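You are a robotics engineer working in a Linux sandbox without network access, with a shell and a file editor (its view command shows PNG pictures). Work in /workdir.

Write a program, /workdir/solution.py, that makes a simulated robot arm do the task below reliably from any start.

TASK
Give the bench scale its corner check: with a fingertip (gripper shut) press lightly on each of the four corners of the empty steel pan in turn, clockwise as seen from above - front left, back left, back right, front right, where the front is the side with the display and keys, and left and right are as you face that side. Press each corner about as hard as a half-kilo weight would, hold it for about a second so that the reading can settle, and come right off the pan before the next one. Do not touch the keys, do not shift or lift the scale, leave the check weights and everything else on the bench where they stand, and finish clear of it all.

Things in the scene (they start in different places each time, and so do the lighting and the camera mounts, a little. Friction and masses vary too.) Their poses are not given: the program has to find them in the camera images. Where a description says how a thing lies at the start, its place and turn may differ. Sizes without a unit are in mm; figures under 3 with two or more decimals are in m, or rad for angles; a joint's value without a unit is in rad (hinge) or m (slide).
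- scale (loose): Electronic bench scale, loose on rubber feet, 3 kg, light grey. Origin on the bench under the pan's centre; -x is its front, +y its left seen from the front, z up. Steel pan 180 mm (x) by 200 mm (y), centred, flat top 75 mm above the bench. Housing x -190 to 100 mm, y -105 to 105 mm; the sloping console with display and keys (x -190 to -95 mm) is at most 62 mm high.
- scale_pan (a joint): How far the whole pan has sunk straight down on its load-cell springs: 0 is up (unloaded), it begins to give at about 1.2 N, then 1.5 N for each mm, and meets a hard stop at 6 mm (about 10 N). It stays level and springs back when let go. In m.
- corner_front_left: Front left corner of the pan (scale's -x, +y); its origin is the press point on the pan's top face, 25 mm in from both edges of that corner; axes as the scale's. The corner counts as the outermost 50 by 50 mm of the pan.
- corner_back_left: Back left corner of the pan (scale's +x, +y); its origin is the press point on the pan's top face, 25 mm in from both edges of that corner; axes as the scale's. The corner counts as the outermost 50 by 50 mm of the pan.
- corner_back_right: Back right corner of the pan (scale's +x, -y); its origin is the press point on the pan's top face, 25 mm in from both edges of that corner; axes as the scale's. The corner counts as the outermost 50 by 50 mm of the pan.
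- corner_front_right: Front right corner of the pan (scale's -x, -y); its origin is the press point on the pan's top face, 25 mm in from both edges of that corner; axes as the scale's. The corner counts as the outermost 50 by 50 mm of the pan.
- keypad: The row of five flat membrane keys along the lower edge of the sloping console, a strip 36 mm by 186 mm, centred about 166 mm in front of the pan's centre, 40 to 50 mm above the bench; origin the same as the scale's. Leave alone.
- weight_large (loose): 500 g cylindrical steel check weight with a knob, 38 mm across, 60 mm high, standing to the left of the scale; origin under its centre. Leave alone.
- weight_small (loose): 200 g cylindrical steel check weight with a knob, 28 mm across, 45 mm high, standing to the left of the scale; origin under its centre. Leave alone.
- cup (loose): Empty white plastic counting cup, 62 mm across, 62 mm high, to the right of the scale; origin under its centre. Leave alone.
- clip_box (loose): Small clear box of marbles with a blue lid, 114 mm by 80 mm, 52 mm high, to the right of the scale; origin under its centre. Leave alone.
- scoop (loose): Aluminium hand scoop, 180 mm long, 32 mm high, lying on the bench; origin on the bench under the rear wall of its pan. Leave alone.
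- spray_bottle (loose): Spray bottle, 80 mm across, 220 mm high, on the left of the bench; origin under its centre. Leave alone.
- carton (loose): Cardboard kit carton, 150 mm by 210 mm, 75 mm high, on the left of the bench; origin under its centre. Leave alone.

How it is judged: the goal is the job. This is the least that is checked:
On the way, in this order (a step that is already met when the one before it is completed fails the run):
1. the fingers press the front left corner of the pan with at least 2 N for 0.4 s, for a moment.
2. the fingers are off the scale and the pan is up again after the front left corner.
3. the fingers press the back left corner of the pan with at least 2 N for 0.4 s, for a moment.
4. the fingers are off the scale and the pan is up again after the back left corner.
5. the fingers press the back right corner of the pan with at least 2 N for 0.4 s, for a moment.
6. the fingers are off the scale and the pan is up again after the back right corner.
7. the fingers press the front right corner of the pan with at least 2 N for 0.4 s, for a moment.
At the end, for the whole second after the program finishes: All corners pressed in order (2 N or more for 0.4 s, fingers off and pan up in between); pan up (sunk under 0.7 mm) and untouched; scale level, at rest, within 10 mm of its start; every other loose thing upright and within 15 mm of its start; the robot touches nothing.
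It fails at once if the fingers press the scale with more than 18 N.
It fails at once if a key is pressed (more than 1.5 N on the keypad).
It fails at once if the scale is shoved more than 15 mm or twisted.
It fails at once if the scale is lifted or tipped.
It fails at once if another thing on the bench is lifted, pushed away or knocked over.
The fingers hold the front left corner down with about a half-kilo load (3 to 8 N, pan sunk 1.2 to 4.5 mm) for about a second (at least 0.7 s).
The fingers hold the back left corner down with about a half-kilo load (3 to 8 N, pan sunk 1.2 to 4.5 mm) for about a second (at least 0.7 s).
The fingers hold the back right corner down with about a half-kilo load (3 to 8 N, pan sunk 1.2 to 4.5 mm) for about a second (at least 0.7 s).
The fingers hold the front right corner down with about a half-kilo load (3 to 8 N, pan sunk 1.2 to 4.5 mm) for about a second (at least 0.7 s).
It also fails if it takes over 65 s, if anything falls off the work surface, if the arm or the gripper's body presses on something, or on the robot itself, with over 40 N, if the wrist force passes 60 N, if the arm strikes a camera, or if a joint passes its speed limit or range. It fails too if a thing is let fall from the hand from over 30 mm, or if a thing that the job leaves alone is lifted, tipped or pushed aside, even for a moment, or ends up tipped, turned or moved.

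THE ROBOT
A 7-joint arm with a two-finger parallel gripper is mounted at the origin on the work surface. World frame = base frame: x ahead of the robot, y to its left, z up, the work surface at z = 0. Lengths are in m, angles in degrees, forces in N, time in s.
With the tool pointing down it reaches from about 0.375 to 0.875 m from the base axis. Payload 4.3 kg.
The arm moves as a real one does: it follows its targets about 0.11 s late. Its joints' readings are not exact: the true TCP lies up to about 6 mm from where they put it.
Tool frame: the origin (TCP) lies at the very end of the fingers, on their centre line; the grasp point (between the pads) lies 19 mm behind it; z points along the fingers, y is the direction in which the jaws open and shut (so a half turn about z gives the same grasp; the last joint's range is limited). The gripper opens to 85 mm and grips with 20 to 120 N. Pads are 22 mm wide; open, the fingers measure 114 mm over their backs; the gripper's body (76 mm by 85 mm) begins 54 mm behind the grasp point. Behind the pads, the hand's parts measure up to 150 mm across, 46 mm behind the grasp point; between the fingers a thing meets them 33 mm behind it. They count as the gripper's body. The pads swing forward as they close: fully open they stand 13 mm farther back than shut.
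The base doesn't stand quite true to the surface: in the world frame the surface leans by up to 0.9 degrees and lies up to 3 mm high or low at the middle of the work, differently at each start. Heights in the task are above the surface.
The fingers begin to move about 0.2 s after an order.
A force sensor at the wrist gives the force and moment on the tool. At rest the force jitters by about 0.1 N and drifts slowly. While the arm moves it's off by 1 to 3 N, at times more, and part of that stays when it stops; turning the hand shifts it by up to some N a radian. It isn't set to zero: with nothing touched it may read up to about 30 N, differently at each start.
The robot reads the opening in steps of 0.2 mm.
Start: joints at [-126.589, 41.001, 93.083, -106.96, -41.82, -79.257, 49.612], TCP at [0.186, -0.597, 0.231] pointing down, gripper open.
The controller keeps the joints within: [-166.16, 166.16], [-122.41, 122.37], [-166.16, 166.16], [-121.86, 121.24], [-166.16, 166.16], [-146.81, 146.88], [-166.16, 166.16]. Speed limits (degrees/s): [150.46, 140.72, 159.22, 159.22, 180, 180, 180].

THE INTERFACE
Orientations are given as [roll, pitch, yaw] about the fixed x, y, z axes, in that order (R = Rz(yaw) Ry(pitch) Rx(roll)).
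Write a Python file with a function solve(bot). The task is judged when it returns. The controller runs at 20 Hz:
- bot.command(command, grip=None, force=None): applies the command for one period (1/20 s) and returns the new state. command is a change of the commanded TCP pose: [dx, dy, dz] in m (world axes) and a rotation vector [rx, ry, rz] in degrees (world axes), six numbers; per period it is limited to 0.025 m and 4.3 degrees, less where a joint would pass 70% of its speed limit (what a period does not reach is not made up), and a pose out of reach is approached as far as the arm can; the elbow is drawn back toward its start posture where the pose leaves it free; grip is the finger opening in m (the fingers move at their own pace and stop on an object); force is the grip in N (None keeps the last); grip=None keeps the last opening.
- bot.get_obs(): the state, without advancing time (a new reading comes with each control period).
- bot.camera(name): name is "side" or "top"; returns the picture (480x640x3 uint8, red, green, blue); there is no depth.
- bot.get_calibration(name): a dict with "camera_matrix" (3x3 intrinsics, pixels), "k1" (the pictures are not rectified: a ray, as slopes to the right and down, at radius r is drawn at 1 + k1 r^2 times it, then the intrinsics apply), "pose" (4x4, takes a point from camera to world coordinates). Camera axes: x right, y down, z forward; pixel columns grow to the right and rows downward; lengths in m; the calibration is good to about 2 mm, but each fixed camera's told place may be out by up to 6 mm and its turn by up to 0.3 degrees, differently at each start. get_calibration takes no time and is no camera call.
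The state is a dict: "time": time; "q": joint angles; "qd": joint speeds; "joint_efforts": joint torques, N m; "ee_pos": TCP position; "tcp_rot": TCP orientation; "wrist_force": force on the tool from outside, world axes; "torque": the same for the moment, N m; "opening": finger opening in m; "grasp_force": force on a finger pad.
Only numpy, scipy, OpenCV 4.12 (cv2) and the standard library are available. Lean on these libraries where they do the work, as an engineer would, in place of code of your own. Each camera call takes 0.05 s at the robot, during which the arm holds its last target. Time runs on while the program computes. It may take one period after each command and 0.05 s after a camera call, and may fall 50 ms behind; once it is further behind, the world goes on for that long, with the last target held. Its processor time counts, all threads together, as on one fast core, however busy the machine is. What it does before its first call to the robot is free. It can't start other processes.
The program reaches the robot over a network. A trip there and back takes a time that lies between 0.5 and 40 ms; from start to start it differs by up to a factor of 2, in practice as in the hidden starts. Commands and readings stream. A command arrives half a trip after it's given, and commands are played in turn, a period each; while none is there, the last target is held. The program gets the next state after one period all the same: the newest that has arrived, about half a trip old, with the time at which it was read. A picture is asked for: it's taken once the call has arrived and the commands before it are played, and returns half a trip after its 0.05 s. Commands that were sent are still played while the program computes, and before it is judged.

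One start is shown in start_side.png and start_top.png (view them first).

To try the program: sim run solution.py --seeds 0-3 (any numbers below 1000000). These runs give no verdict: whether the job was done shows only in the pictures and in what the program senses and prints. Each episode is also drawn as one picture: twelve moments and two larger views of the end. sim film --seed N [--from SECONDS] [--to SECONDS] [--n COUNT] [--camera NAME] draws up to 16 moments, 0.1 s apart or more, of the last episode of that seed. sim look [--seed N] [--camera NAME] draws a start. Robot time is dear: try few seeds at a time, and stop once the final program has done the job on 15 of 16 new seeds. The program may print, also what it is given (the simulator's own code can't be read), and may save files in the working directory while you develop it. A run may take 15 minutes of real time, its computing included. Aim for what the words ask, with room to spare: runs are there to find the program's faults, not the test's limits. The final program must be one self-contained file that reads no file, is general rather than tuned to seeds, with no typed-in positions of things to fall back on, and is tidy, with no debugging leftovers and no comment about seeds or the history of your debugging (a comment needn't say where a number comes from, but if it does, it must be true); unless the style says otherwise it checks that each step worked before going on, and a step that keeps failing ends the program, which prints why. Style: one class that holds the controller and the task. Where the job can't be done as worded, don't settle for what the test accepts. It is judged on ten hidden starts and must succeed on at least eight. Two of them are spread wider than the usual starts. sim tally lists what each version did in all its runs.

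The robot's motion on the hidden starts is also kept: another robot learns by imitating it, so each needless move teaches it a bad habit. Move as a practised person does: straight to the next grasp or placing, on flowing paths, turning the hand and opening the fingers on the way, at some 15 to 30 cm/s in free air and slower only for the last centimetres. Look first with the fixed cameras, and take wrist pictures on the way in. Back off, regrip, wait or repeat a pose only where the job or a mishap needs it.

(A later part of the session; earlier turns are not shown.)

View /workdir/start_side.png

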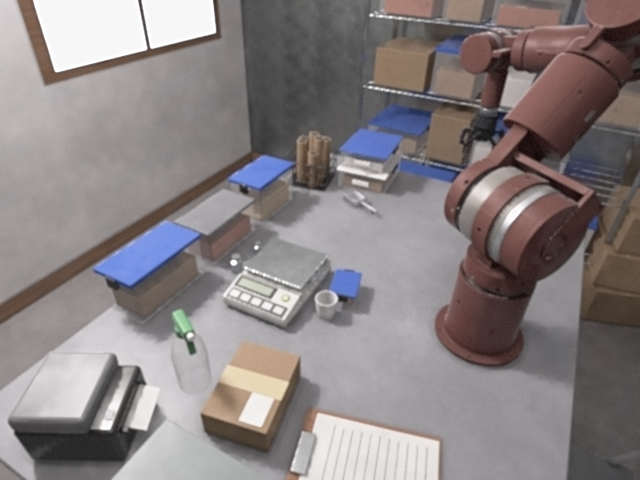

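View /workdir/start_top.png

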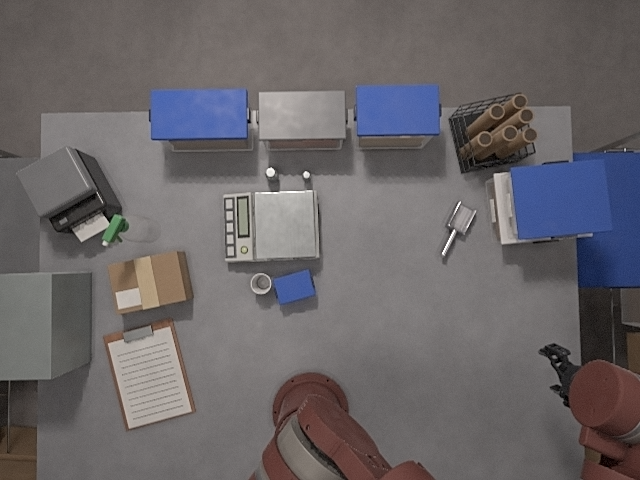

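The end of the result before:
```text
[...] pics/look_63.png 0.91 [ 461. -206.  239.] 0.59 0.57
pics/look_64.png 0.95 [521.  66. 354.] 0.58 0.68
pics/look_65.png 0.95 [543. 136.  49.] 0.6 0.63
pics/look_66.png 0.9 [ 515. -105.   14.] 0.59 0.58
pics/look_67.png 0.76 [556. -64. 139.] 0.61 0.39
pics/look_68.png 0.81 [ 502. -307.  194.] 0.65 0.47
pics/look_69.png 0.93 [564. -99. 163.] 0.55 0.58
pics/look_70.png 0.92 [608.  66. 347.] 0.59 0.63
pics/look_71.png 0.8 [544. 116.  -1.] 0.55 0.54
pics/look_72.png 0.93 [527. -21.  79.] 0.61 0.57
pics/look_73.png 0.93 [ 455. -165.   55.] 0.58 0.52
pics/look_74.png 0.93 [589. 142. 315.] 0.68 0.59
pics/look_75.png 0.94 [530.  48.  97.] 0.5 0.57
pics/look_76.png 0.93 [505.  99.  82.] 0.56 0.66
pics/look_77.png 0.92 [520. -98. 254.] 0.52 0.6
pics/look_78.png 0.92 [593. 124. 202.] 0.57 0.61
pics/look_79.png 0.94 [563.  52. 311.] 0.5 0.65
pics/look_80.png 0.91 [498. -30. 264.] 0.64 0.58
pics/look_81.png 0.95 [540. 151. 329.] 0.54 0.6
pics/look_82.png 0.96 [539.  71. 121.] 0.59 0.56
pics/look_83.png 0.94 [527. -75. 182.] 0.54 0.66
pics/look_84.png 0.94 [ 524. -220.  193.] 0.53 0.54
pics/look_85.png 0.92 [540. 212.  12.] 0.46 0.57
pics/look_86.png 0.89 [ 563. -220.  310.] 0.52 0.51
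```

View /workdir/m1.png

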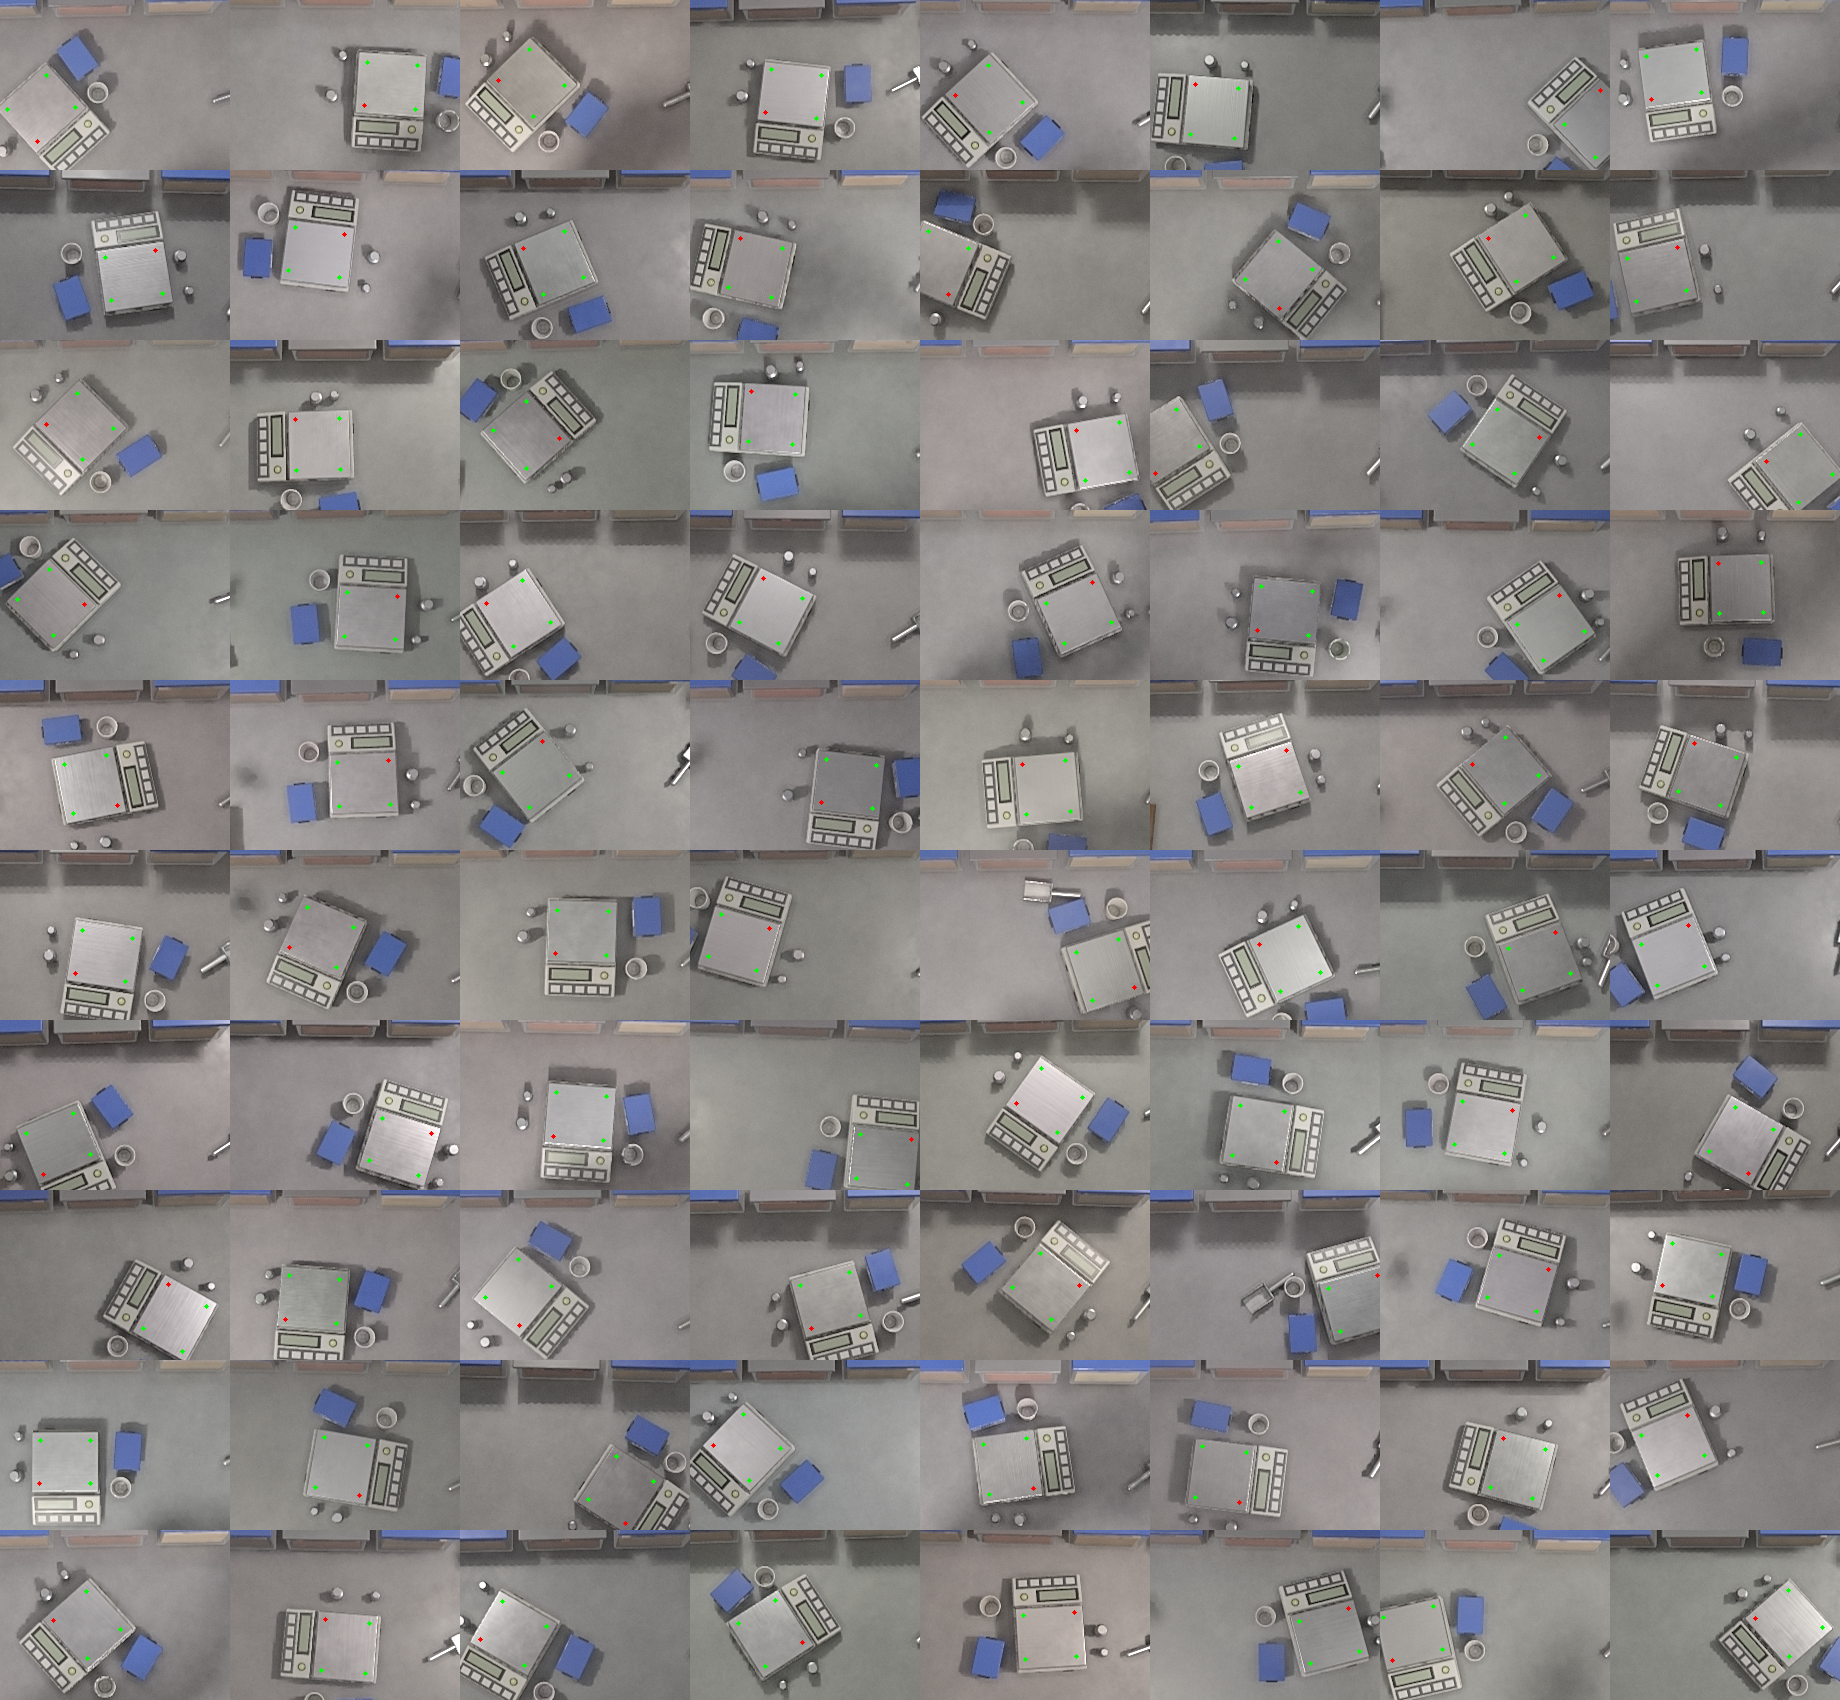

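```bash
cd /workdir; python3 -c "
import cv2,numpy as np
a=[cv2.imread(f'pics/look_{i}.png')[60:420] for i in (19,28,85,7,22,50,13,68,58)]
cv2.imwrite('m1.png',np.vstack([np.hstack(a[i:i+3]) for i in (0,3,6)]))"
```

View /workdir/m1.png

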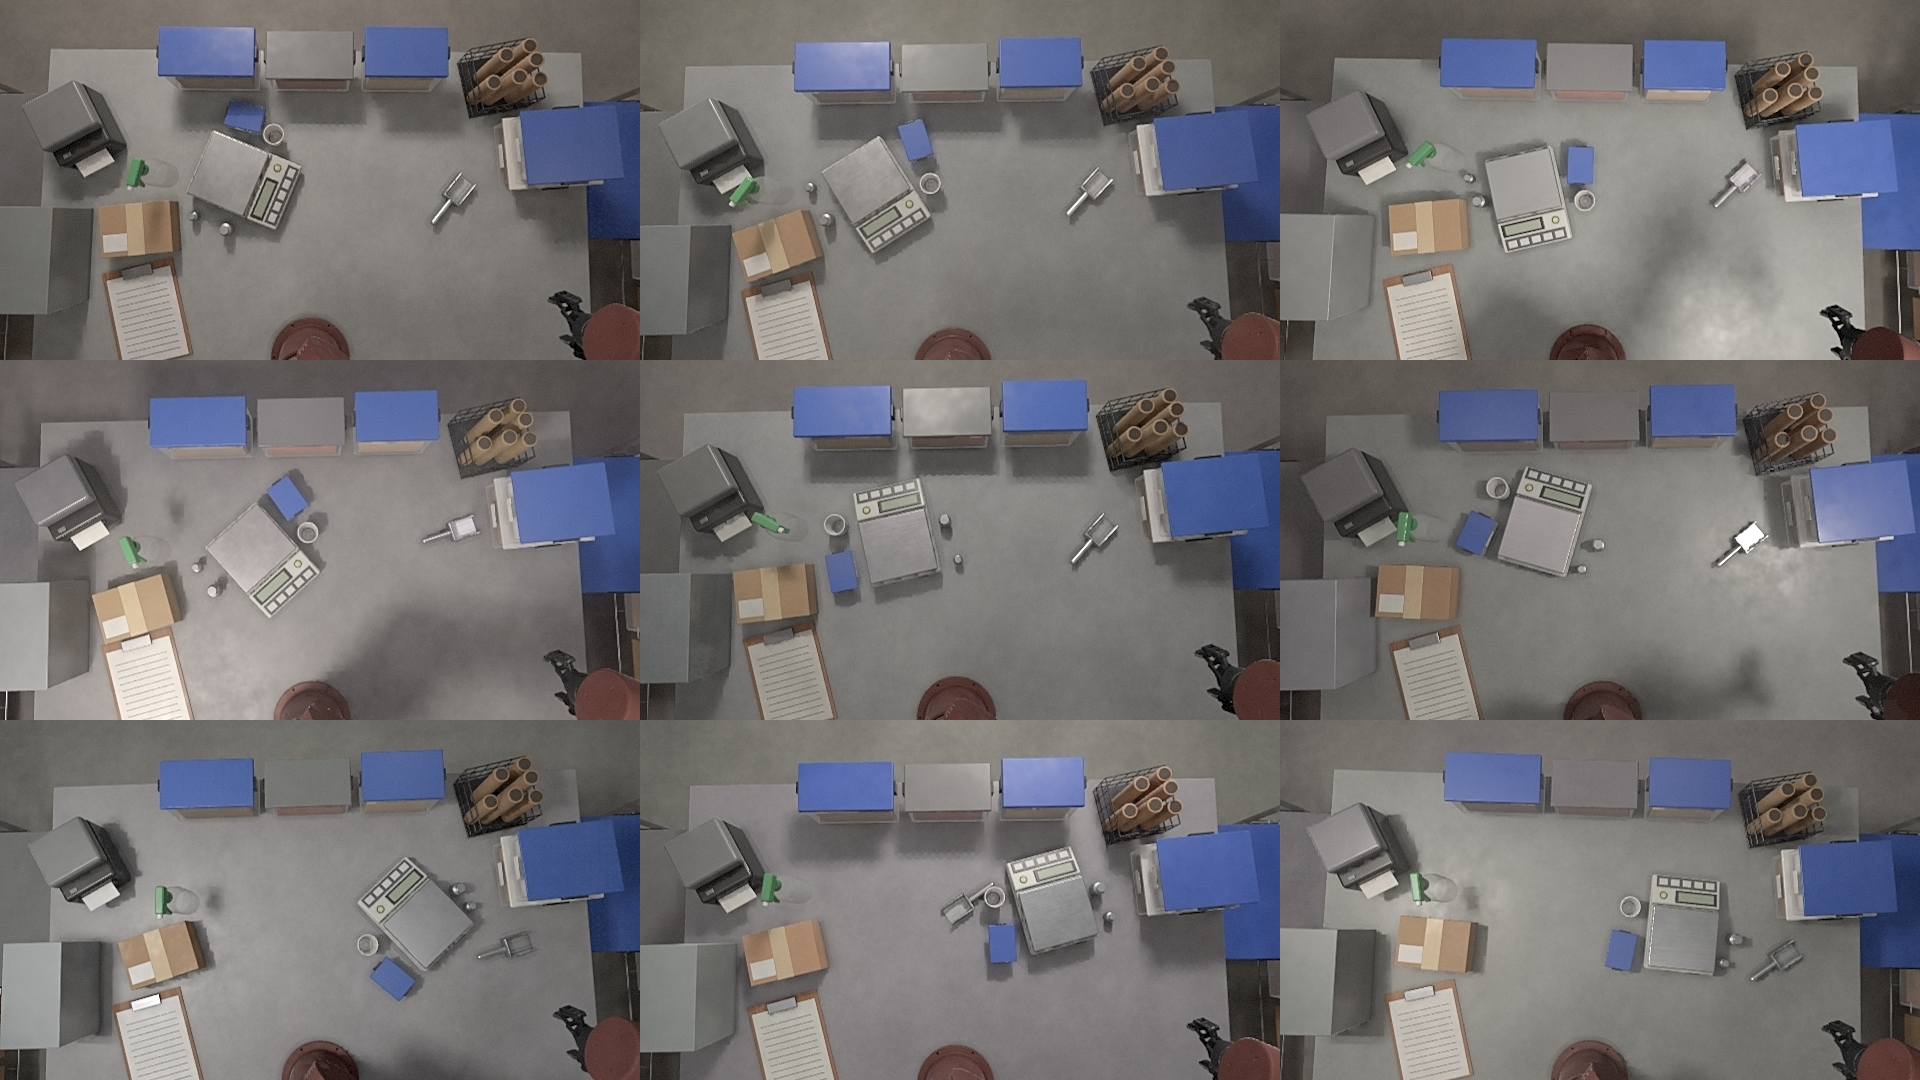

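```bash
cd /workdir; cp solution.py vision_part.py; cat > exp1.py <<'E'
import sys; sys.path.insert(0,'/workdir')
exec(open('/workdir/vision_part.py').read())
import pickle,time
class X(CornerCheck):
    log=[]
    def step(s,p,turn=0,tag=''):
        s.state=s.bot.command([*(p-s.target),0,0,turn],grip=0.0); s.target=np.array(p)
        s.log.append((tag,s.target.copy(),s.state))
    def glide(s,pts,v1,vmax=.28,turn=0,a=.7):
        c=BPoly(np.array([s.target,*pts])[:,None],[0,1])(np.linspace(0,1,400))
        d=np.r_[0,np.cumsum(np.linalg.norm(np.diff(c,axis=0),axis=1))]
        v=np.minimum(vmax,np.sqrt(np.minimum(.01**2+2*a*d,v1**2+2*a*.6*(d[-1]-d))))
        t=np.r_[0,np.cumsum(np.diff(d)*2/(v[1:]+v[:-1]))]
        n=int(np.ceil(t[-1]/PERIOD));ts=np.linspace(0,t[-1],n+1)
        for k in range(1,n+1): s.step(np.array([np.interp(ts[k],t,c[:,i]) for i in range(3)]),turn/n,'g')
def solve(bot):
    s=X(bot);v=s.look('top');sc,p=s.refine(v,s.search(v)[0]);print(sc,p)
    C=s.to_world(p,np.array([[x,y,PAN_TOP] for _,x,y in CORNERS]))
    for i,c in enumerate(C):
        h=c+UP*.022
        if i==0: s.glide([(s.target+h)/2*[1,1,0]+[.05,0,.22],h+UP*.1,h],.012)
        else: s.glide([s.target+UP*.04,h+UP*.03,h],.012)
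        if i%2:
            for k in range(10): s.step(s.target,0,'w')
        F=[]
        for k in range(70):
            s.step(s.target-UP*.0006,0,'d');F.append(s.state['wrist_force'][2])
            if k>8 and F[-1]-np.median(F[-10:-3])>2.2:break
        for k in range(24): s.step(s.target,0,'h')
        if i==3:
            for k in range(20): s.step(s.target+UP*.0005,0,'u')
            for k in range(10): s.step(s.target,0,'w')
    pickle.dump(s.log,open('/workdir/data/l%d.pkl'%time.time_ns(),'wb'))
E
sim run exp1.py --seeds 1-2
cat > plot.py <<'E'
import pickle,glob,numpy as np,cv2,sys
out=[]
for f in sorted(glob.glob('data/l*.pkl'))[-int(sys.argv[1]):]:
    L=pickle.load(open(f,'rb'));im=np.full((500,1800,3),255,'u1')
    t=np.array([l[2]['time'] for l in L]);F=np.array([l[2]['wrist_force'] for l in L]);F-=F[0]
    z=np.array([l[2]['ee_pos'][2] for l in L]);zc=np.array([l[1][2] for l in L]);q=np.array([l[2]['q'] for l in L])
    print(q.min(0).round(),q.max(0).round())
    for k in range(-5,11):cv2.line(im,(0,330-k*30),(1800,330-k*30),(225,)*3 if k else (150,)*3)
    def pl(y,c):cv2.polylines(im,[np.c_[t/t[-1]*1790,330-y*30].astype('i4')],0,c,1,cv2.LINE_AA)
    pl(F[:,0],(200,200,255));pl(F[:,1],(180,230,180));pl(F[:,2],(0,0,0));pl((z-.075)*200,(255,0,0));pl((zc-.075)*200,(255,180,0))
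    out.append(im)
cv2.imwrite('m1.png',np.vstack(out))
E
python3 plot.py 2
```

View /workdir/m1.png

```text
seed 1: ran (23.47 s, 0.07 s of it while the program computed)
  peaks (forces smoothed over 0.04 s; joint_speed as a share of its limit): {'wrist_N': 6.46, 'joint_speed': 0.82}
  printed:
    0.9281097054481506 [ 0.57365712 -0.05872664  5.88544053]
seed 2: ran (23.83 s, 0.07 s of it while the program computed)
  peaks (forces smoothed over 0.04 s; joint_speed as a share of its limit): {'wrist_N': 5.69, 'joint_speed': 0.78}
  printed:
    0.9418074488639832 [ 0.52654881 -0.09137878  4.93364897]
seed 1 drawn, picture: /workdir/pics/film_10_1.png
seed 2 drawn, picture: /workdir/pics/film_10_2.png
2 run
[-127.   12.   30. -122.  -55.  -79.   50.] [ -21.   52.  100. -100.  -12.  -35.  122.]
[-127.   16.    3. -122.  -51.  -79.   50.] [  -2.   46.   99. -107.   -3.  -29.  118.]
```

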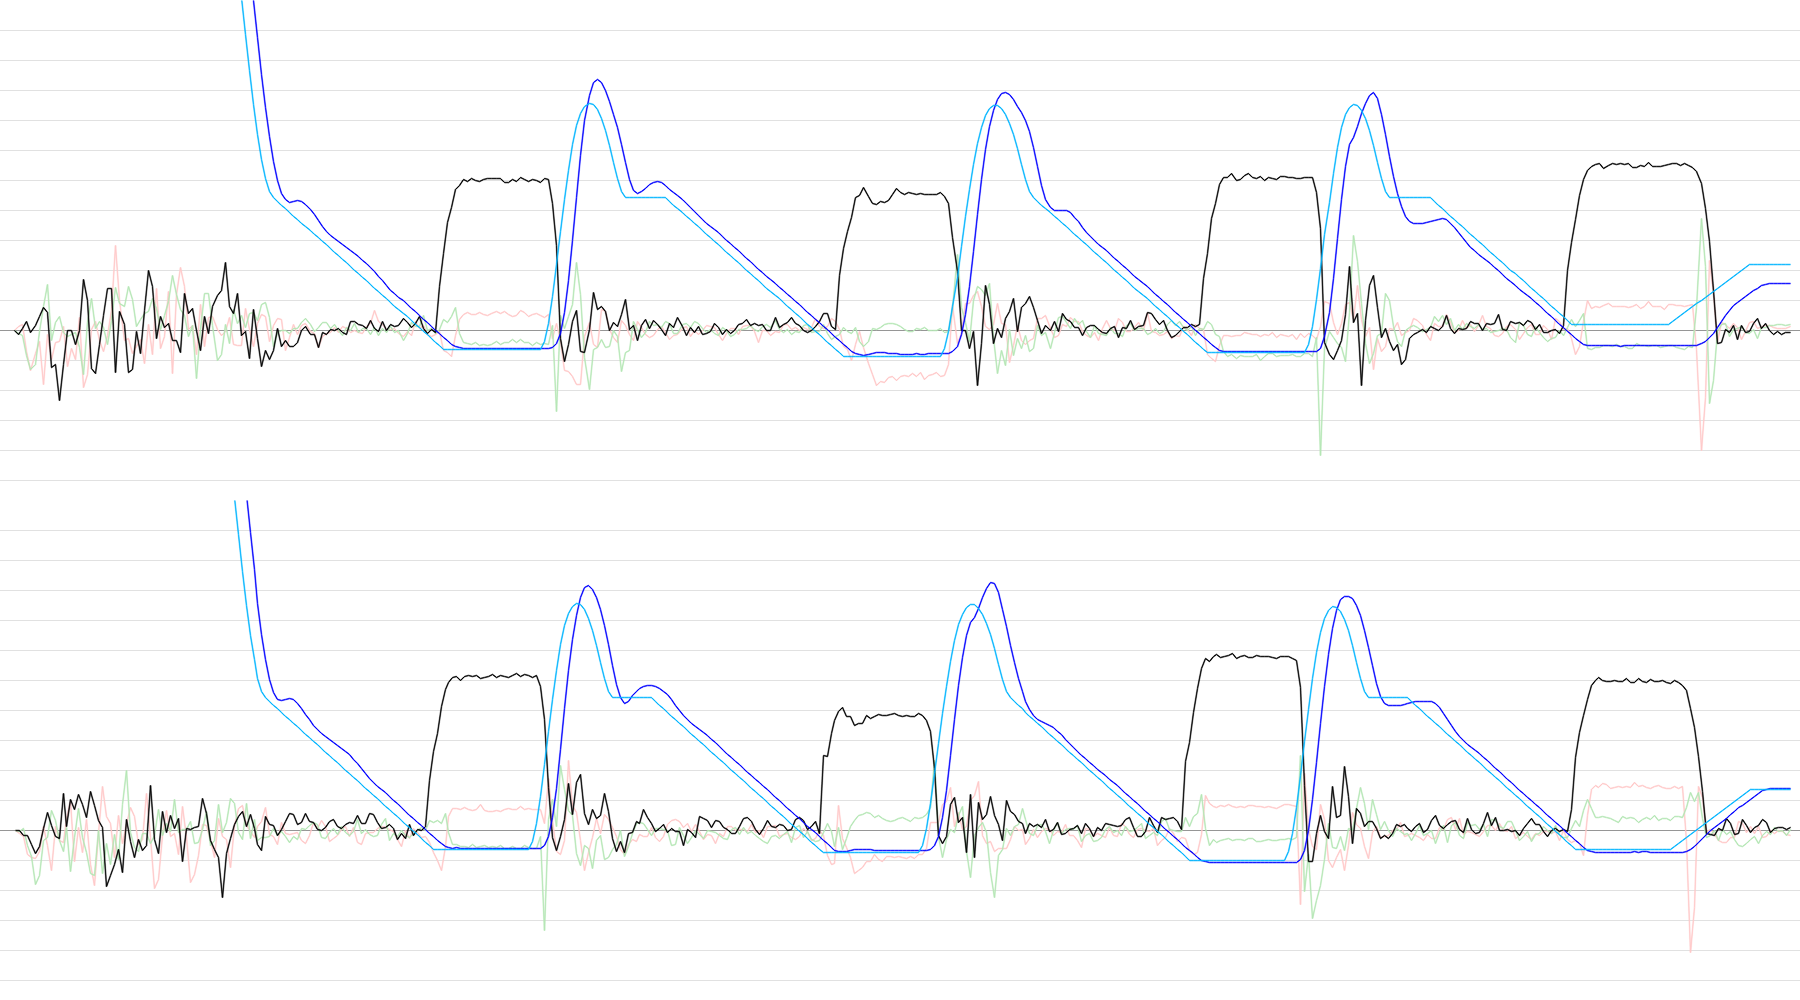

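```bash
cd /workdir; cat > dump.py <<'E'
import pickle,glob,numpy as np,sys
np.set_printoptions(precision=1,suppress=True,linewidth=200)
for f in sorted(glob.glob('data/l*.pkl'))[-int(sys.argv[1]):]:
    L=pickle.load(open(f,'rb'));print(f)
    for i,(tag,c,s) in enumerate(L):
        if i%(4 if tag=='g' else 16)==0:print(tag,round(s['time'],2),c*1e3,round(np.hypot(*c[:2]),3),(s['ee_pos']-c)*1e3,s['tcp_rot'],s['q'],int(abs(s['qd']).max()))
E
python3 dump.py 2
```

View /workdir/pics/film_10_1.png

```text
data/l1799223222999284645.pkl
g 0.18 [ 187.4 -594.9  230.8] 0.624 [-1.1 -1.5  0.1] [-180.     0.   -72.7] [-126.6   41.    93.1 -107.   -41.8  -79.3   49.6] 0
g 0.38 [ 200.2 -576.9  230.2] 0.611 [-12.9 -17.7   1.4] [179.9  -0.1 -73.1] [-126.6   40.7   93.2 -107.3  -41.7  -79.    50.3] 9
g 0.58 [ 228.2 -536.8  228.7] 0.583 [-22.1 -30.4   1.2] [-179.9    0.   -73. ] [-126.5   38.8   94.7 -110.7  -39.9  -76.8   53.4] 23
g 0.78 [ 259.1 -490.7  226.7] 0.555 [-23.  -32.    1.8] [179.9  -0.  -72.8] [-125.6   35.5   97.4 -115.8  -37.   -73.4   58.5] 25
g 0.98 [ 289.2 -444.2  224.4] 0.53 [-21.9 -32.1   2. ] [179.9  -0.  -72.5] [-123.9   31.7   99.6 -120.2  -33.7  -69.5   63.1] 25
g 1.18 [ 318.5 -397.1  221.6] 0.509 [-15.9 -28.5  -0.4] [-179.1    0.5  -71.8] [-115.8   21.5   89.6 -122.1  -23.9  -59.7   58.1] 110
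g 1.38 [ 347.  -349.5  218.4] 0.493 [-27.4 -36.8   8.1] [179.   -0.9 -73.5] [ -99.1   12.9   70.3 -122.1  -16.7  -54.7   54.1] 80
g 1.58 [ 374.8 -301.6  214.4] 0.481 [-20.2 -31.2   4.1] [179.7  -0.2 -72.5] [ -84.4   12.    59.1 -122.1  -13.4  -52.5   55. ] 67
g 1.78 [ 401.7 -253.3  209.6] 0.475 [-20.9 -31.5   3.3] [179.7   0.  -72.6] [ -71.9   11.8   51.  -122.1  -12.   -51.2   58.8] 57
g 1.98 [ 427.9 -204.7  203.8] 0.474 [-20.3 -32.    5.8] [179.8  -0.2 -72.5] [ -61.4   11.9   46.3 -122.1  -11.6  -50.3   64.2] 46
g 2.18 [ 453.2 -155.9  196.3] 0.479 [-20.6 -30.2   6.6] [179.9   0.  -72.7] [ -53.1   12.7   44.4 -122.1  -11.7  -49.4   71. ] 36
g 2.38 [ 477.6 -106.9  186.8] 0.489 [-22.7 -32.7   7.4] [179.7   0.  -73. ] [ -46.7   14.2   44.6 -122.1  -13.3  -48.8   78.9] 41
g 2.58 [501.  -58.3 173.8] 0.504 [-22.4 -33.1  10. ] [179.7  -0.  -72.9] [ -41.1   16.3   45.9 -121.7  -15.8  -48.2   87.2] 41
g 2.78 [522.5 -11.3 154.9] 0.523 [-20.8 -32.6  14.8] [179.7  -0.  -72.9] [ -35.3   19.3   46.5 -120.7  -19.1  -47.7   95.6] 41
g 2.98 [537.   21.8 130.6] 0.537 [-14.2 -18.8  18.4] [179.8   0.  -72.5] [ -29.6   23.2   46.5 -119.4  -23.1  -46.7  103.3] 33
g 3.18 [542.3  34.4 107.5] 0.543 [-7.9 -3.  16.2] [179.8   0.2 -72.3] [ -25.5   27.    45.3 -118.8  -26.9  -45.   108.6] 19
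g 3.38 [542.8  35.6  97. ] 0.544 [-3.4  1.   6.1] [179.8   0.1 -72.4] [ -23.5   29.5   43.5 -118.8  -29.6  -43.1  111.1] 9
d 4.18 [542.8  35.6  87.4] 0.544 [1.1 0.1 2.3] [-179.9    0.   -72.7] [ -22.5   31.1   42.  -118.7  -31.4  -41.5  112.3] 1
d 4.98 [542.8  35.6  77.8] 0.544 [ 0.3 -0.2  2.1] [-180.     0.   -72.7] [ -21.8   32.1   41.  -119.   -32.5  -40.4  113. ] 1
h 5.78 [542.8  35.6  71.8] 0.544 [ 0.1 -0.1  0.2] [180.    0.  -72.6] [ -21.3   32.9   40.2 -119.1  -33.3  -39.6  113.6] 0
h 6.58 [542.8  35.6  71.8] 0.544 [ 0.1 -0.2  0.2] [180.   -0.  -72.6] [ -21.3   32.9   40.2 -119.1  -33.3  -39.6  113.6] 0
g 6.78 [543.3  35.4  76.2] 0.544 [-0.5 -0.  -4.2] [180.    0.  -72.6] [ -21.3   32.9   40.2 -119.1  -33.3  -39.6  113.6] 0
g 6.98 [561.4  27.8  96.7] 0.562 [-21.3   6.6 -18.8] [179.5   0.  -72.2] [ -21.7   32.3   40.9 -118.9  -32.3  -40.8  112.4] 20
g 7.18 [605.8   9.1 111.1] 0.606 [-36.5  14.9  -7.1] [179.8  -0.2 -72.1] [ -24.1   31.9   43.3 -114.   -30.7  -46.   109. ] 39
g 7.38 [641.8  -6.  111.7] 0.642 [-23.7  10.9   5. ] [-179.8   -0.1  -72.9] [ -26.7   35.1   45.5 -106.2  -31.6  -51.8  106.7] 32
g 7.58 [660.8 -14.  102.9] 0.661 [-12.3   6.9   8.1] [-180.     0.2  -72.6] [ -29.    39.    48.7 -101.6  -34.8  -55.6  106.5] 16
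w 8.18 [662.6 -14.8  97. ] 0.663 [ 0.9 -0.1  2.5] [-179.9   -0.1  -72.6] [ -33.5   42.6   55.6 -101.5  -41.1  -58.4  110.5] 10
d 8.98 [662.6 -14.8  88. ] 0.663 [ 0.1 -0.2  2. ] [180.    0.  -72.6] [ -37.8   45.5   62.4 -103.6  -46.3  -60.9  115.1] 7
d 9.78 [662.6 -14.8  78.4] 0.663 [ 0.1 -0.2  2. ] [-180.     0.   -72.6] [ -40.5   48.2   67.  -105.   -50.4  -63.   118.4] 4
h 10.58 [662.6 -14.8  70.6] 0.663 [ 0.1 -0.2  0.4] [180.    0.  -72.6] [ -42.    50.5   69.8 -105.9  -53.3  -64.5  120.6] 2
h 11.38 [662.6 -14.8  70.6] 0.663 [ 0.1 -0.2  0.4] [-180.    -0.   -72.6] [ -43.2   51.6   72.1 -106.4  -54.7  -66.   121.8] 2
g 11.78 [661.8 -16.8  78.9] 0.662 [ 0.9  1.8 -7.6] [180.    0.  -72.6] [ -43.7   52.1   73.  -106.5  -55.2  -66.7  122.2] 3
g 11.98 [651.2 -41.9  98.5] 0.653 [  8.5  21.9 -16.2] [179.9   0.2 -72.5] [ -45.    51.3   74.4 -106.7  -54.2  -67.6  121.4] 14
g 12.18 [631.7 -88.4 110.7] 0.638 [15.3 34.4 -5.7] [-179.8   -0.   -72.4] [ -49.7   48.6   76.6 -108.6  -52.   -67.9  118.6] 30
g 12.38 [ 615.9 -126.   111.8] 0.629 [ 8.7 20.2  2.5] [179.7  -0.4 -72.8] [ -55.7   46.7   78.  -110.9  -50.8  -67.7  115.1] 25
g 12.58 [ 606.5 -148.4  105.2] 0.624 [3.6 9.2 7.1] [179.7  -0.2 -72.9] [ -59.6   46.3   78.3 -112.4  -50.7  -66.9  112.6] 13
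g 12.78 [ 604.5 -153.    97. ] 0.624 [1.4 1.6 8.4] [-179.9   -0.1  -72.7] [ -60.9   46.7   78.  -113.2  -51.4  -65.8  111.7] 7
d 12.98 [ 604.5 -153.    94.6] 0.624 [-1.5 -1.7  0.8] [179.8   0.1 -72.8] [ -60.9   47.5   77.2 -113.4  -52.2  -65.4  111.6] 1
d 13.78 [ 604.5 -153.    85. ] 0.624 [ 0.1 -0.1  2. ] [-180.     0.   -72.6] [ -60.4   48.2   76.5 -113.7  -53.3  -64.7  112.3] 1
d 14.58 [ 604.5 -153.    75.4] 0.624 [ 0.1 -0.2  2. ] [-180.     0.   -72.6] [ -60.    49.1   75.7 -113.9  -54.5  -64.1  112.8] 1
h 15.38 [ 604.5 -153.    71.2] 0.624 [ 0.1 -0.2  0.2] [180.    0.  -72.6] [ -59.7   49.6   75.2 -114.1  -55.2  -63.8  113.1] 0
g 16.18 [ 604.5 -153.    72.5] 0.624 [ 0.1 -0.2 -1.2] [180.    0.  -72.6] [ -59.7   49.6   75.2 -114.1  -55.2  -63.8  113.1] 0
g 16.38 [ 593.6 -148.5   90.9] 0.612 [ 10.6  -3.5 -16.9] [-180.     0.1  -72.7] [ -59.8   49.3   75.4 -114.1  -54.8  -63.8  113.1] 10
g 16.58 [ 552.8 -131.3  108.7] 0.568 [ 32.5 -10.1 -11.9] [180.    0.3 -72.6] [ -61.6   45.6   78.  -117.1  -51.2  -63.1  113.5] 30
g 16.78 [ 513.1 -114.6  112.4] 0.526 [32.8 -4.4 -3.5] [-179.6    1.1  -71.3] [ -58.7   35.6   70.8 -122.1  -41.9  -52.8  107.8] 111
g 16.98 [ 489.3 -104.7  105.8] 0.5 [ 19.7 -19.8   8.8] [179.5  -0.7 -73.3] [ -43.2   26.9   46.8 -121.9  -30.1  -43.4   96.6] 94
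g 17.18 [ 484.7 -102.7   97. ] 0.495 [ 8.7 -4.8  7. ] [179.5  -0.4 -72.6] [ -33.4   26.4   35.2 -121.9  -24.8  -39.    91.3] 27
d 17.78 [ 484.7 -102.7   95.8] 0.495 [ 8.1 -2.5 -2.3] [179.5   0.3 -72.5] [ -32.5   27.7   33.8 -121.7  -24.6  -37.9   90.6] 0
d 18.58 [ 484.7 -102.7   86.2] 0.495 [ 8.3 -3.1 -2. ] [179.5   0.2 -72.4] [ -31.1   28.7   32.  -121.7  -25.2  -36.6   90.8] 1
d 19.38 [ 484.7 -102.7   76.6] 0.495 [ 8.9 -3.1 -1.8] [179.6   0.2 -72.4] [ -30.    29.8   30.4 -121.6  -25.7  -35.3   91.1] 1
h 20.18 [ 484.7 -102.7   76. ] 0.495 [ 8.9 -3.1 -3.6] [179.6   0.2 -72.4] [ -29.7   30.1   30.1 -121.6  -25.9  -35.    91.2] 0
u 20.98 [ 484.7 -102.7   79.5] 0.495 [ 8.9 -3.1 -7.1] [179.6   0.2 -72.4] [ -29.7   30.1   30.1 -121.6  -25.9  -35.    91.2] 0
w 21.78 [ 484.7 -102.7   86. ] 0.495 [ 8.5 -3.1 -3.6] [179.5   0.2 -72.5] [ -30.3   29.    30.9 -121.4  -24.8  -36.3   90.3] 0
data/l1799223223082563275.pkl
g 0.19 [ 187.5 -595.   230.9] 0.624 [-1.3 -1.4  0.1] [-180.     0.   -72.7] [-126.6   41.    93.1 -107.   -41.8  -79.3   49.6] 0
g 0.39 [ 201.7 -578.2  230.2] 0.612 [-15.  -17.2   1.4] [179.9  -0.  -73.1] [-126.6   40.8   93.1 -107.2  -41.8  -79.1   50.2] 8
g 0.59 [ 232.6 -540.7  228.7] 0.589 [-25.6 -30.    1.3] [-179.9    0.   -73.1] [-126.    39.2   94.4 -110.1  -40.2  -77.2   53.2] 21
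g 0.79 [ 267.1 -497.5  226.6] 0.565 [-26.4 -31.7   2. ] [179.9  -0.  -72.7] [-124.4   36.3   96.5 -114.5  -37.8  -74.2   58.3] 26
g 0.99 [ 300.9 -453.7  224.3] 0.544 [-25.7 -32.    2.4] [179.8  -0.1 -72.6] [-122.    33.3   98.4 -118.3  -35.3  -71.1   63.6] 24
g 1.19 [ 333.9 -409.4  221.5] 0.528 [-23.  -31.3   2.5] [-179.9   -0.   -72.1] [-118.4   29.6   98.5 -121.2  -31.9  -67.    67.1] 31
g 1.39 [ 366.1 -364.6  218.1] 0.517 [-24.  -31.7   2.8] [-179.9    0.1  -72.7] [-108.6   20.8   87.5 -122.   -24.3  -59.5   64.3] 73
g 1.59 [ 397.6 -319.3  214. ] 0.51 [-25.6 -34.5   6.7] [179.4  -0.6 -72.7] [ -96.1   16.1   76.5 -122.   -20.1  -55.9   64.2] 57
g 1.79 [ 428.4 -273.6  209. ] 0.508 [-23.1 -31.7   4.8] [179.8  -0.2 -72.4] [ -85.6   15.6   70.4 -122.   -18.6  -54.3   67.7] 47
g 1.99 [ 458.4 -227.5  202.8] 0.512 [-23.5 -31.1   6.3] [179.8  -0.1 -72.6] [ -77.1   15.8   67.4 -122.   -18.5  -53.4   73.4] 37
g 2.19 [ 487.6 -181.2  194.9] 0.52 [-24.9 -31.6   7.3] [179.7  -0.1 -72.7] [ -70.4   17.    67.  -122.   -20.   -53.2   80.7] 38
g 2.39 [ 515.9 -134.7  184.6] 0.533 [-26.7 -32.7   7.5] [179.6  -0.  -72.8] [ -64.2   19.4   67.1 -121.6  -22.6  -53.2   88.5] 39
g 2.59 [542.9 -88.7 170.3] 0.55 [-22.1 -29.6  11.6] [-179.9   -0.   -72.4] [ -57.6   22.4   67.  -120.4  -25.9  -53.3   96.4] 38
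g 2.79 [567.  -45.9 149.4] 0.569 [-20.1 -26.5  17. ] [-179.9    0.   -72.4] [ -50.8   26.2   65.9 -118.8  -29.9  -53.8  103.8] 35
g 2.99 [581.2 -19.7 124.3] 0.582 [-12.9 -12.8  19.7] [180.    0.1 -72.2] [ -44.5   30.4   64.1 -117.1  -34.2  -53.8  110.2] 26
g 3.19 [585.2 -11.9 103.4] 0.585 [-7.   0.5 15.1] [179.7   0.1 -72.1] [ -40.6   34.    62.1 -116.6  -38.   -52.9  114.3] 16
d 3.39 [585.5 -11.5  96.4] 0.586 [-2.9  0.5  3.7] [179.8   0.  -72.5] [ -39.3   36.    60.3 -116.6  -40.6  -51.7  116.1] 6
d 4.19 [585.5 -11.5  86.8] 0.586 [ 1.7 -0.1  2.7] [-179.9    0.   -72.7] [ -38.7   37.2   59.2 -116.5  -42.2  -50.7  117.1] 1
d 4.99 [585.5 -11.5  77.2] 0.586 [ 0.2 -0.2  2.1] [-180.    -0.   -72.7] [ -38.1   38.1   58.3 -116.8  -43.4  -49.9  117.8] 1
h 5.79 [585.5 -11.5  71.8] 0.586 [ 0.1 -0.1  0.2] [180.    0.  -72.6] [ -37.7   38.8   57.7 -117.   -44.4  -49.3  118.4] 0
h 6.59 [585.5 -11.5  71.8] 0.586 [ 0.1 -0.2  0.2] [180.    0.  -72.6] [ -37.7   38.8   57.7 -117.   -44.4  -49.3  118.4] 0
g 6.79 [585.9 -13.6  80.6] 0.586 [-0.4  2.  -8.6] [180.    0.  -72.6] [ -37.7   38.8   57.7 -117.   -44.4  -49.3  118.4] 0
g 6.99 [592.2 -41.4 101.6] 0.594 [-11.1  26.4 -19.6] [179.5   0.2 -72. ] [ -38.7   37.8   58.7 -116.9  -42.5  -50.5  116.4] 19
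g 7.19 [602.9 -89.2 112.3] 0.609 [-10.   38.8  -5.6] [179.9  -0.1 -71.9] [ -42.8   36.5   60.6 -114.4  -40.4  -53.3  111. ] 29
g 7.39 [ 610.6 -123.2  110.3] 0.623 [-6.5 23.   5.5] [-179.9   -0.2  -72.8] [ -47.    37.3   60.9 -111.3  -40.1  -55.7  106.1] 17
g 7.59 [ 613.9 -137.8  100.2] 0.629 [-2.8  8.5  8.9] [180.   -0.  -72.7] [ -49.3   39.3   61.2 -109.4  -41.5  -57.   103.8] 11
w 8.19 [ 614.  -138.3   97. ] 0.629 [ 1.2 -0.1  2. ] [-179.9   -0.1  -72.6] [ -50.9   41.5   62.9 -109.5  -44.4  -57.7  104.9] 3
d 8.99 [ 614.  -138.3   87.4] 0.629 [ 0.1 -0.2  2.1] [-180.    -0.   -72.6] [ -52.2   43.1   64.8 -110.3  -46.7  -58.3  106.8] 2
d 9.79 [ 614.  -138.3   77.8] 0.629 [ 0.1 -0.2  2.1] [-180.    -0.   -72.6] [ -52.8   44.6   65.8 -110.9  -48.7  -58.5  108.4] 2
h 10.59 [ 614.  -138.3   71.2] 0.629 [ 0.1 -0.2  0.2] [180.    0.  -72.6] [ -53.2   45.9   66.4 -111.4  -50.4  -58.6  109.6] 1
h 11.39 [ 614.  -138.3   71.2] 0.629 [ 0.1 -0.2  0.4] [-180.    -0.   -72.6] [ -53.8   46.2   67.4 -111.6  -51.   -59.2  110.2] 1
g 11.59 [ 613.9 -138.3   72.5] 0.629 [ 0.2 -0.2 -0.9] [-180.    -0.   -72.6] [ -53.9   46.3   67.6 -111.6  -51.1  -59.3  110.3] 1
g 11.79 [ 602.6 -140.9   89.5] 0.619 [ 10.9   2.  -15.5] [180.    0.  -72.6] [ -54.2   46.2   68.2 -111.7  -51.   -59.7  110.3] 6
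g 11.99 [ 561.  -150.2  106.5] 0.581 [ 32.4   8.5 -13.1] [179.7   0.2 -72.7] [ -56.8   43.1   70.3 -114.2  -48.   -59.5  109.4] 26
g 12.19 [ 514.3 -160.8  112.6] 0.539 [33.6 10.1 -2.9] [-180.     0.2  -71.6] [ -60.8   36.5   70.7 -120.8  -43.3  -54.5  106. ] 49
g 12.39 [ 482.1 -168.   109.5] 0.511 [19.7 -1.7  5.7] [179.7  -0.1 -73.2] [ -51.7   27.7   51.2 -122.   -31.3  -44.5   92.8] 116
g 12.59 [ 468.2 -171.1  100. ] 0.498 [ 4.7 -3.4 11.8] [179.5  -0.5 -73.2] [ -41.8   25.4   35.8 -122.   -24.3  -39.8   83.7] 44
d 12.99 [ 467.6 -171.3   93.4] 0.498 [-1.2  1.7  0.8] [179.7   0.3 -72.7] [ -38.    27.1   30.5 -122.   -22.5  -36.8   80.8] 2
d 13.79 [ 467.6 -171.3   83.8] 0.498 [1.9 0.7 1.3] [179.9   0.1 -72.6] [ -36.3   28.3   28.5 -121.7  -23.   -35.3   80.9] 1
d 14.59 [ 467.6 -171.3   74.2] 0.498 [2.6 0.5 1.6] [180.    0.  -72.6] [ -35.2   29.4   27.  -121.6  -23.5  -34.    81.2] 1
h 15.39 [ 467.6 -171.3   70. ] 0.498 [ 2.6  0.6 -0.4] [179.9   0.  -72.6] [ -34.5   30.2   26.1 -121.6  -23.8  -33.2   81.4] 0
g 16.19 [ 467.6 -171.2   71.4] 0.498 [ 2.6  0.5 -1.7] [179.9   0.  -72.6] [ -34.5   30.2   26.1 -121.6  -23.9  -33.2   81.4] 0
g 16.39 [ 465.1 -159.8   89.7] 0.492 [  4.9 -10.7 -18.2] [179.9  -0.  -72.5] [ -34.5   29.9   26.2 -121.6  -23.7  -33.4   81.2] 7
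g 16.59 [ 455.4 -116.7  108. ] 0.47 [ 10.4 -33.5 -15.2] [-180.     0.3  -72.7] [ -31.9   27.    25.3 -121.6  -19.1  -35.3   79.5] 36
g 16.79 [445.9 -74.7 112.1] 0.452 [ 10.4 -31.3  -0.5] [-179.8   -0.1  -73. ] [ -20.7   24.3   17.4 -121.6  -12.3  -35.5   78.2] 61
g 16.99 [440.2 -49.4 105.8] 0.443 [  6.1 -15.9   7.8] [180.   -0.1 -72.3] [ -10.4   24.1   10.7 -121.6   -7.9  -34.9   78.2] 40
g 17.19 [439.1 -44.4  97. ] 0.441 [3.4 0.1 8.4] [-179.9   -0.1  -72.2] [  -4.7   25.3    6.8 -121.6   -5.4  -33.3   78.2] 16
d 17.79 [439.1 -44.4  95.8] 0.441 [1.9 0.3 0.6] [179.9   0.1 -72.7] [  -4.    26.5    5.8 -121.6   -4.8  -32.2   78. ] 0
d 18.59 [439.1 -44.4  86.2] 0.441 [2.3 0.6 1.5] [179.9   0.  -72.6] [  -3.1   27.7    4.8 -121.6   -4.3  -30.9   77.5] 1
d 19.39 [439.1 -44.4  76.6] 0.441 [2.3 0.6 1.5] [179.9   0.  -72.6] [  -2.4   29.1    3.9 -121.6   -3.8  -29.5   76.9] 1
h 20.19 [439.1 -44.4  71.8] 0.441 [ 2.3  0.6 -0.5] [179.9   0.  -72.6] [  -2.    30.     3.3 -121.6   -3.5  -28.5   76.6] 0
h 20.99 [439.1 -44.4  71.8] 0.441 [ 2.3  0.6 -0.5] [179.9   0.  -72.6] [  -2.    30.     3.3 -121.6   -3.5  -28.5   76.6] 0
u 21.79 [439.1 -44.4  79.8] 0.441 [ 1.8  0.3 -1.7] [179.9  -0.  -72.6] [  -2.    29.2    3.3 -121.5   -3.4  -29.5   76.5] 1
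```

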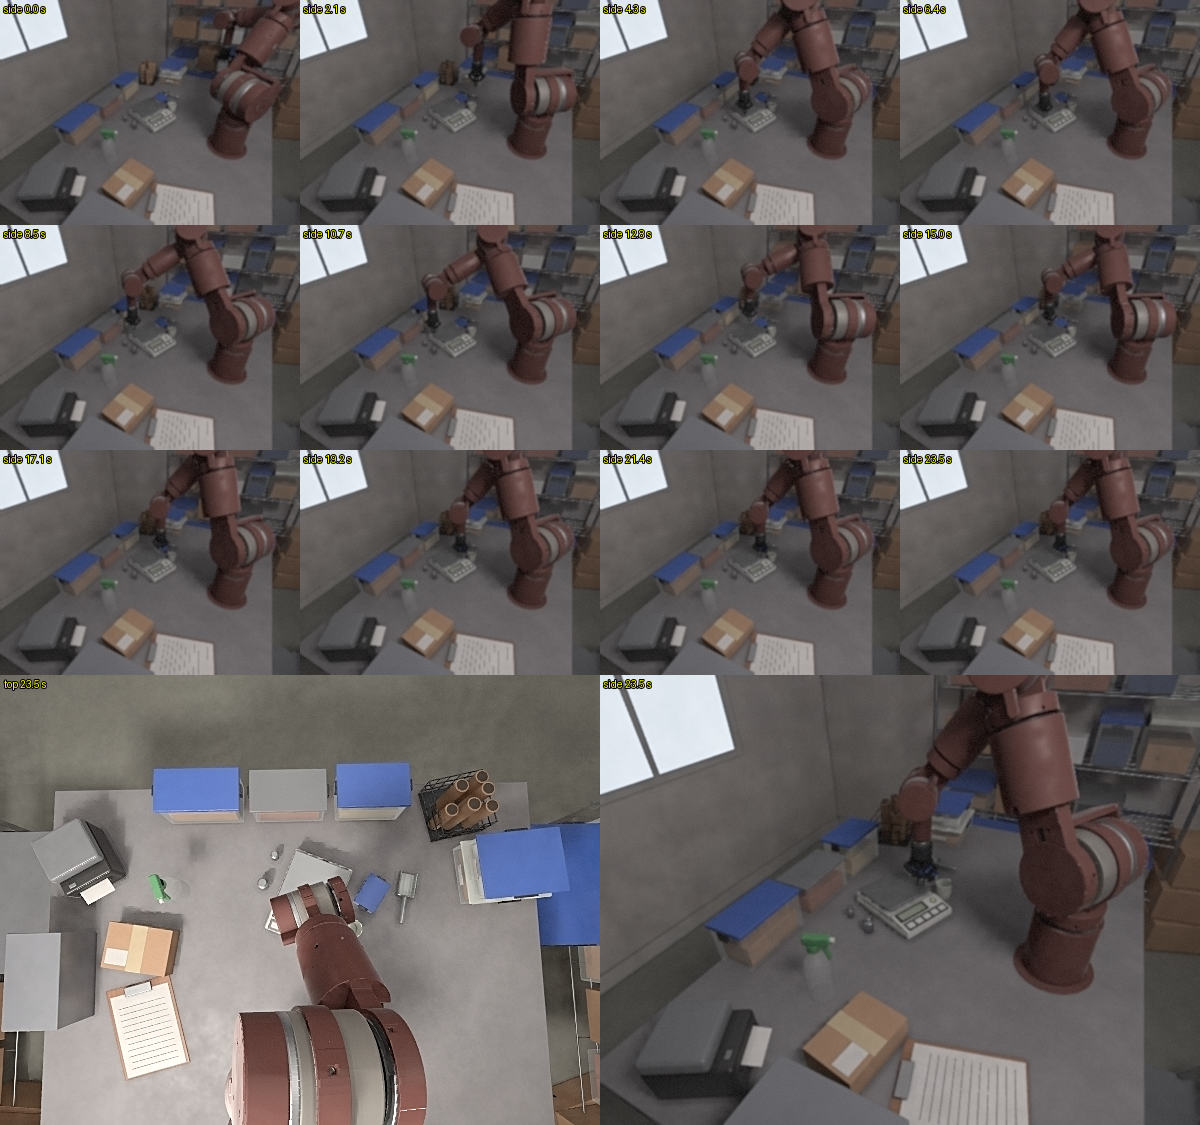

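```bash
cd /workdir; cat > kin.py <<'E'
import pickle,glob,numpy as np
from scipy.spatial.transform import Rotation as Ro
from scipy.optimize import least_squares
import itertools
np.set_printoptions(precision=3,suppress=True,linewidth=200)
def fk(x,sg,q):
    R=Ro.identity(len(q));p=np.zeros((len(q),3))
    for i in range(7):
        ax=np.array([0,0,1.] if i%2==0 else [0,1.,0])*sg[i]
        R=R*Ro.from_rotvec(np.radians(q[:,i:i+1])*ax)
        if x is not None:p=p+R.apply(x[i])
    return p,R
if __name__=='__main__':
  S=[l[2] for f in glob.glob('data/l*.pkl') for l in pickle.load(open(f,'rb'))]
  q=np.array([s['q'] for s in S]);P=np.array([s['ee_pos'] for s in S]);R=Ro.from_euler('xyz',[s['tcp_rot'] for s in S],degrees=True)
  res=[]
  for sg in itertools.product([1,-1],repeat=7):
    E=fk(None,sg,q)[1].inv()*R;res.append(((E*E.mean().inv()).magnitude().mean(),sg,E.mean().as_euler('xyz',degrees=True)))
  res.sort(key=lambda a:a[0]);print(*res[:3],sep='\n');sg=res[0][1]
  r=least_squares(lambda x:np.r_[(fk(x.reshape(7,3),sg,q)[0]-P).ravel(),x*1e-3],np.zeros(21));print(r.x.reshape(7,3),abs(r.fun).max())
  pickle.dump((r.x.reshape(7,3),sg),open('data/kin.pk','wb'))
E
python3 kin.py
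```

```text
(np.float64(4.421288633588982e-16), (1, 1, 1, -1, 1, -1, 1), array([  0.   ,   0.   , 179.997]))
(np.float64(0.005787639253184711), (-1, 1, -1, -1, -1, -1, -1), array([ -0.003,   0.008, -34.785]))
(np.float64(0.006700725509963802), (1, -1, 1, 1, 1, 1, 1), array([ -0.192,  -0.051, 179.997]))
[[ 0.     0.055  0.365]
 [-0.     0.055  0.246]
 [-0.    -0.045  0.246]
 [-0.    -0.045  0.196]
 [ 0.    -0.035  0.196]
 [-0.    -0.035  0.186]
 [ 0.    -0.     0.186]] 0.00036461757714794887
```

```bash
cd /workdir; cat > k2.py <<'E'
from kin import *
x,sg=pickle.load(open('data/kin.pk','rb'))
for z in (.075,.11,.2):
  q=np.array([-50,36,70,-121.8,-42,-53,100.]);o=[]
  for q3 in range(90,-100,-15):
    def f(u):
        Q=np.array([[u[0],u[1],q3,-121.8,u[2],u[3],0]]);p,R=fk(x,sg,Q);return np.r_[p[0,1],p[0,2]-z,R.apply([0,0,1])[0,:2]]
    u=least_squares(f,q[[0,1,4,5]]).x;q[[0,1,4,5]]=u
    o.append((q3,round(fk(x,sg,np.array([[u[0],u[1],q3,-121.8,u[2],u[3],0]]))[0][0,0].item(),3),u.round().astype(int).tolist()))
  print(z,*o,sep='\n')
E
python3 k2.py
```

```text
0.075
(90, 0.59, [-54, 56, -61, -73])
(75, 0.578, [-47, 44, -53, -58])
(60, 0.56, [-39, 37, -45, -47])
(45, 0.536, [-29, 32, -36, -40])
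(30, 0.506, [-18, 30, -26, -35])
(15, 0.472, [-6, 29, -14, -31])
(0, 0.433, [6, 30, 0, -28])
(-15, 0.392, [18, 32, 17, -28])
(-30, 0.352, [29, 37, 36, -30])
(-45, 0.32, [38, 45, 55, -37])
(-60, 0.3, [43, 57, 71, -50])
(-75, 0.293, [43, 73, 83, -69])
(-90, 0.295, [39, 91, 91, -91])
0.11
(90, 0.581, [-54, 49, -54, -70])
(75, 0.568, [-48, 38, -46, -57])
(60, 0.548, [-39, 31, -37, -48])
(45, 0.523, [-29, 27, -29, -42])
(30, 0.494, [-18, 25, -20, -38])
(15, 0.461, [-6, 24, -11, -35])
(0, 0.425, [7, 25, 0, -33])
(-15, 0.388, [19, 27, 13, -32])
(-30, 0.352, [30, 31, 28, -34])
(-45, 0.319, [40, 38, 45, -38])
(-60, 0.295, [46, 50, 62, -48])
(-75, 0.284, [46, 66, 76, -65])
(-90, 0.285, [41, 84, 85, -87])
0.2
(90, 0.542, [-59, 29, -33, -62])
(75, 0.524, [-51, 20, -24, -55])
(60, 0.502, [-41, 16, -18, -51])
(45, 0.477, [-30, 14, -13, -49])
(30, 0.449, [-18, 12, -8, -48])
(15, 0.42, [-6, 12, -4, -47])
(0, 0.389, [7, 12, 0, -46])
(-15, 0.359, [21, 14, 5, -45])
(-30, 0.33, [35, 16, 11, -45])
(-45, 0.302, [48, 20, 20, -45])
(-60, 0.276, [58, 29, 34, -48])
(-75, 0.253, [59, 43, 52, -58])
(-90, 0.244, [51, 63, 67, -76])
```

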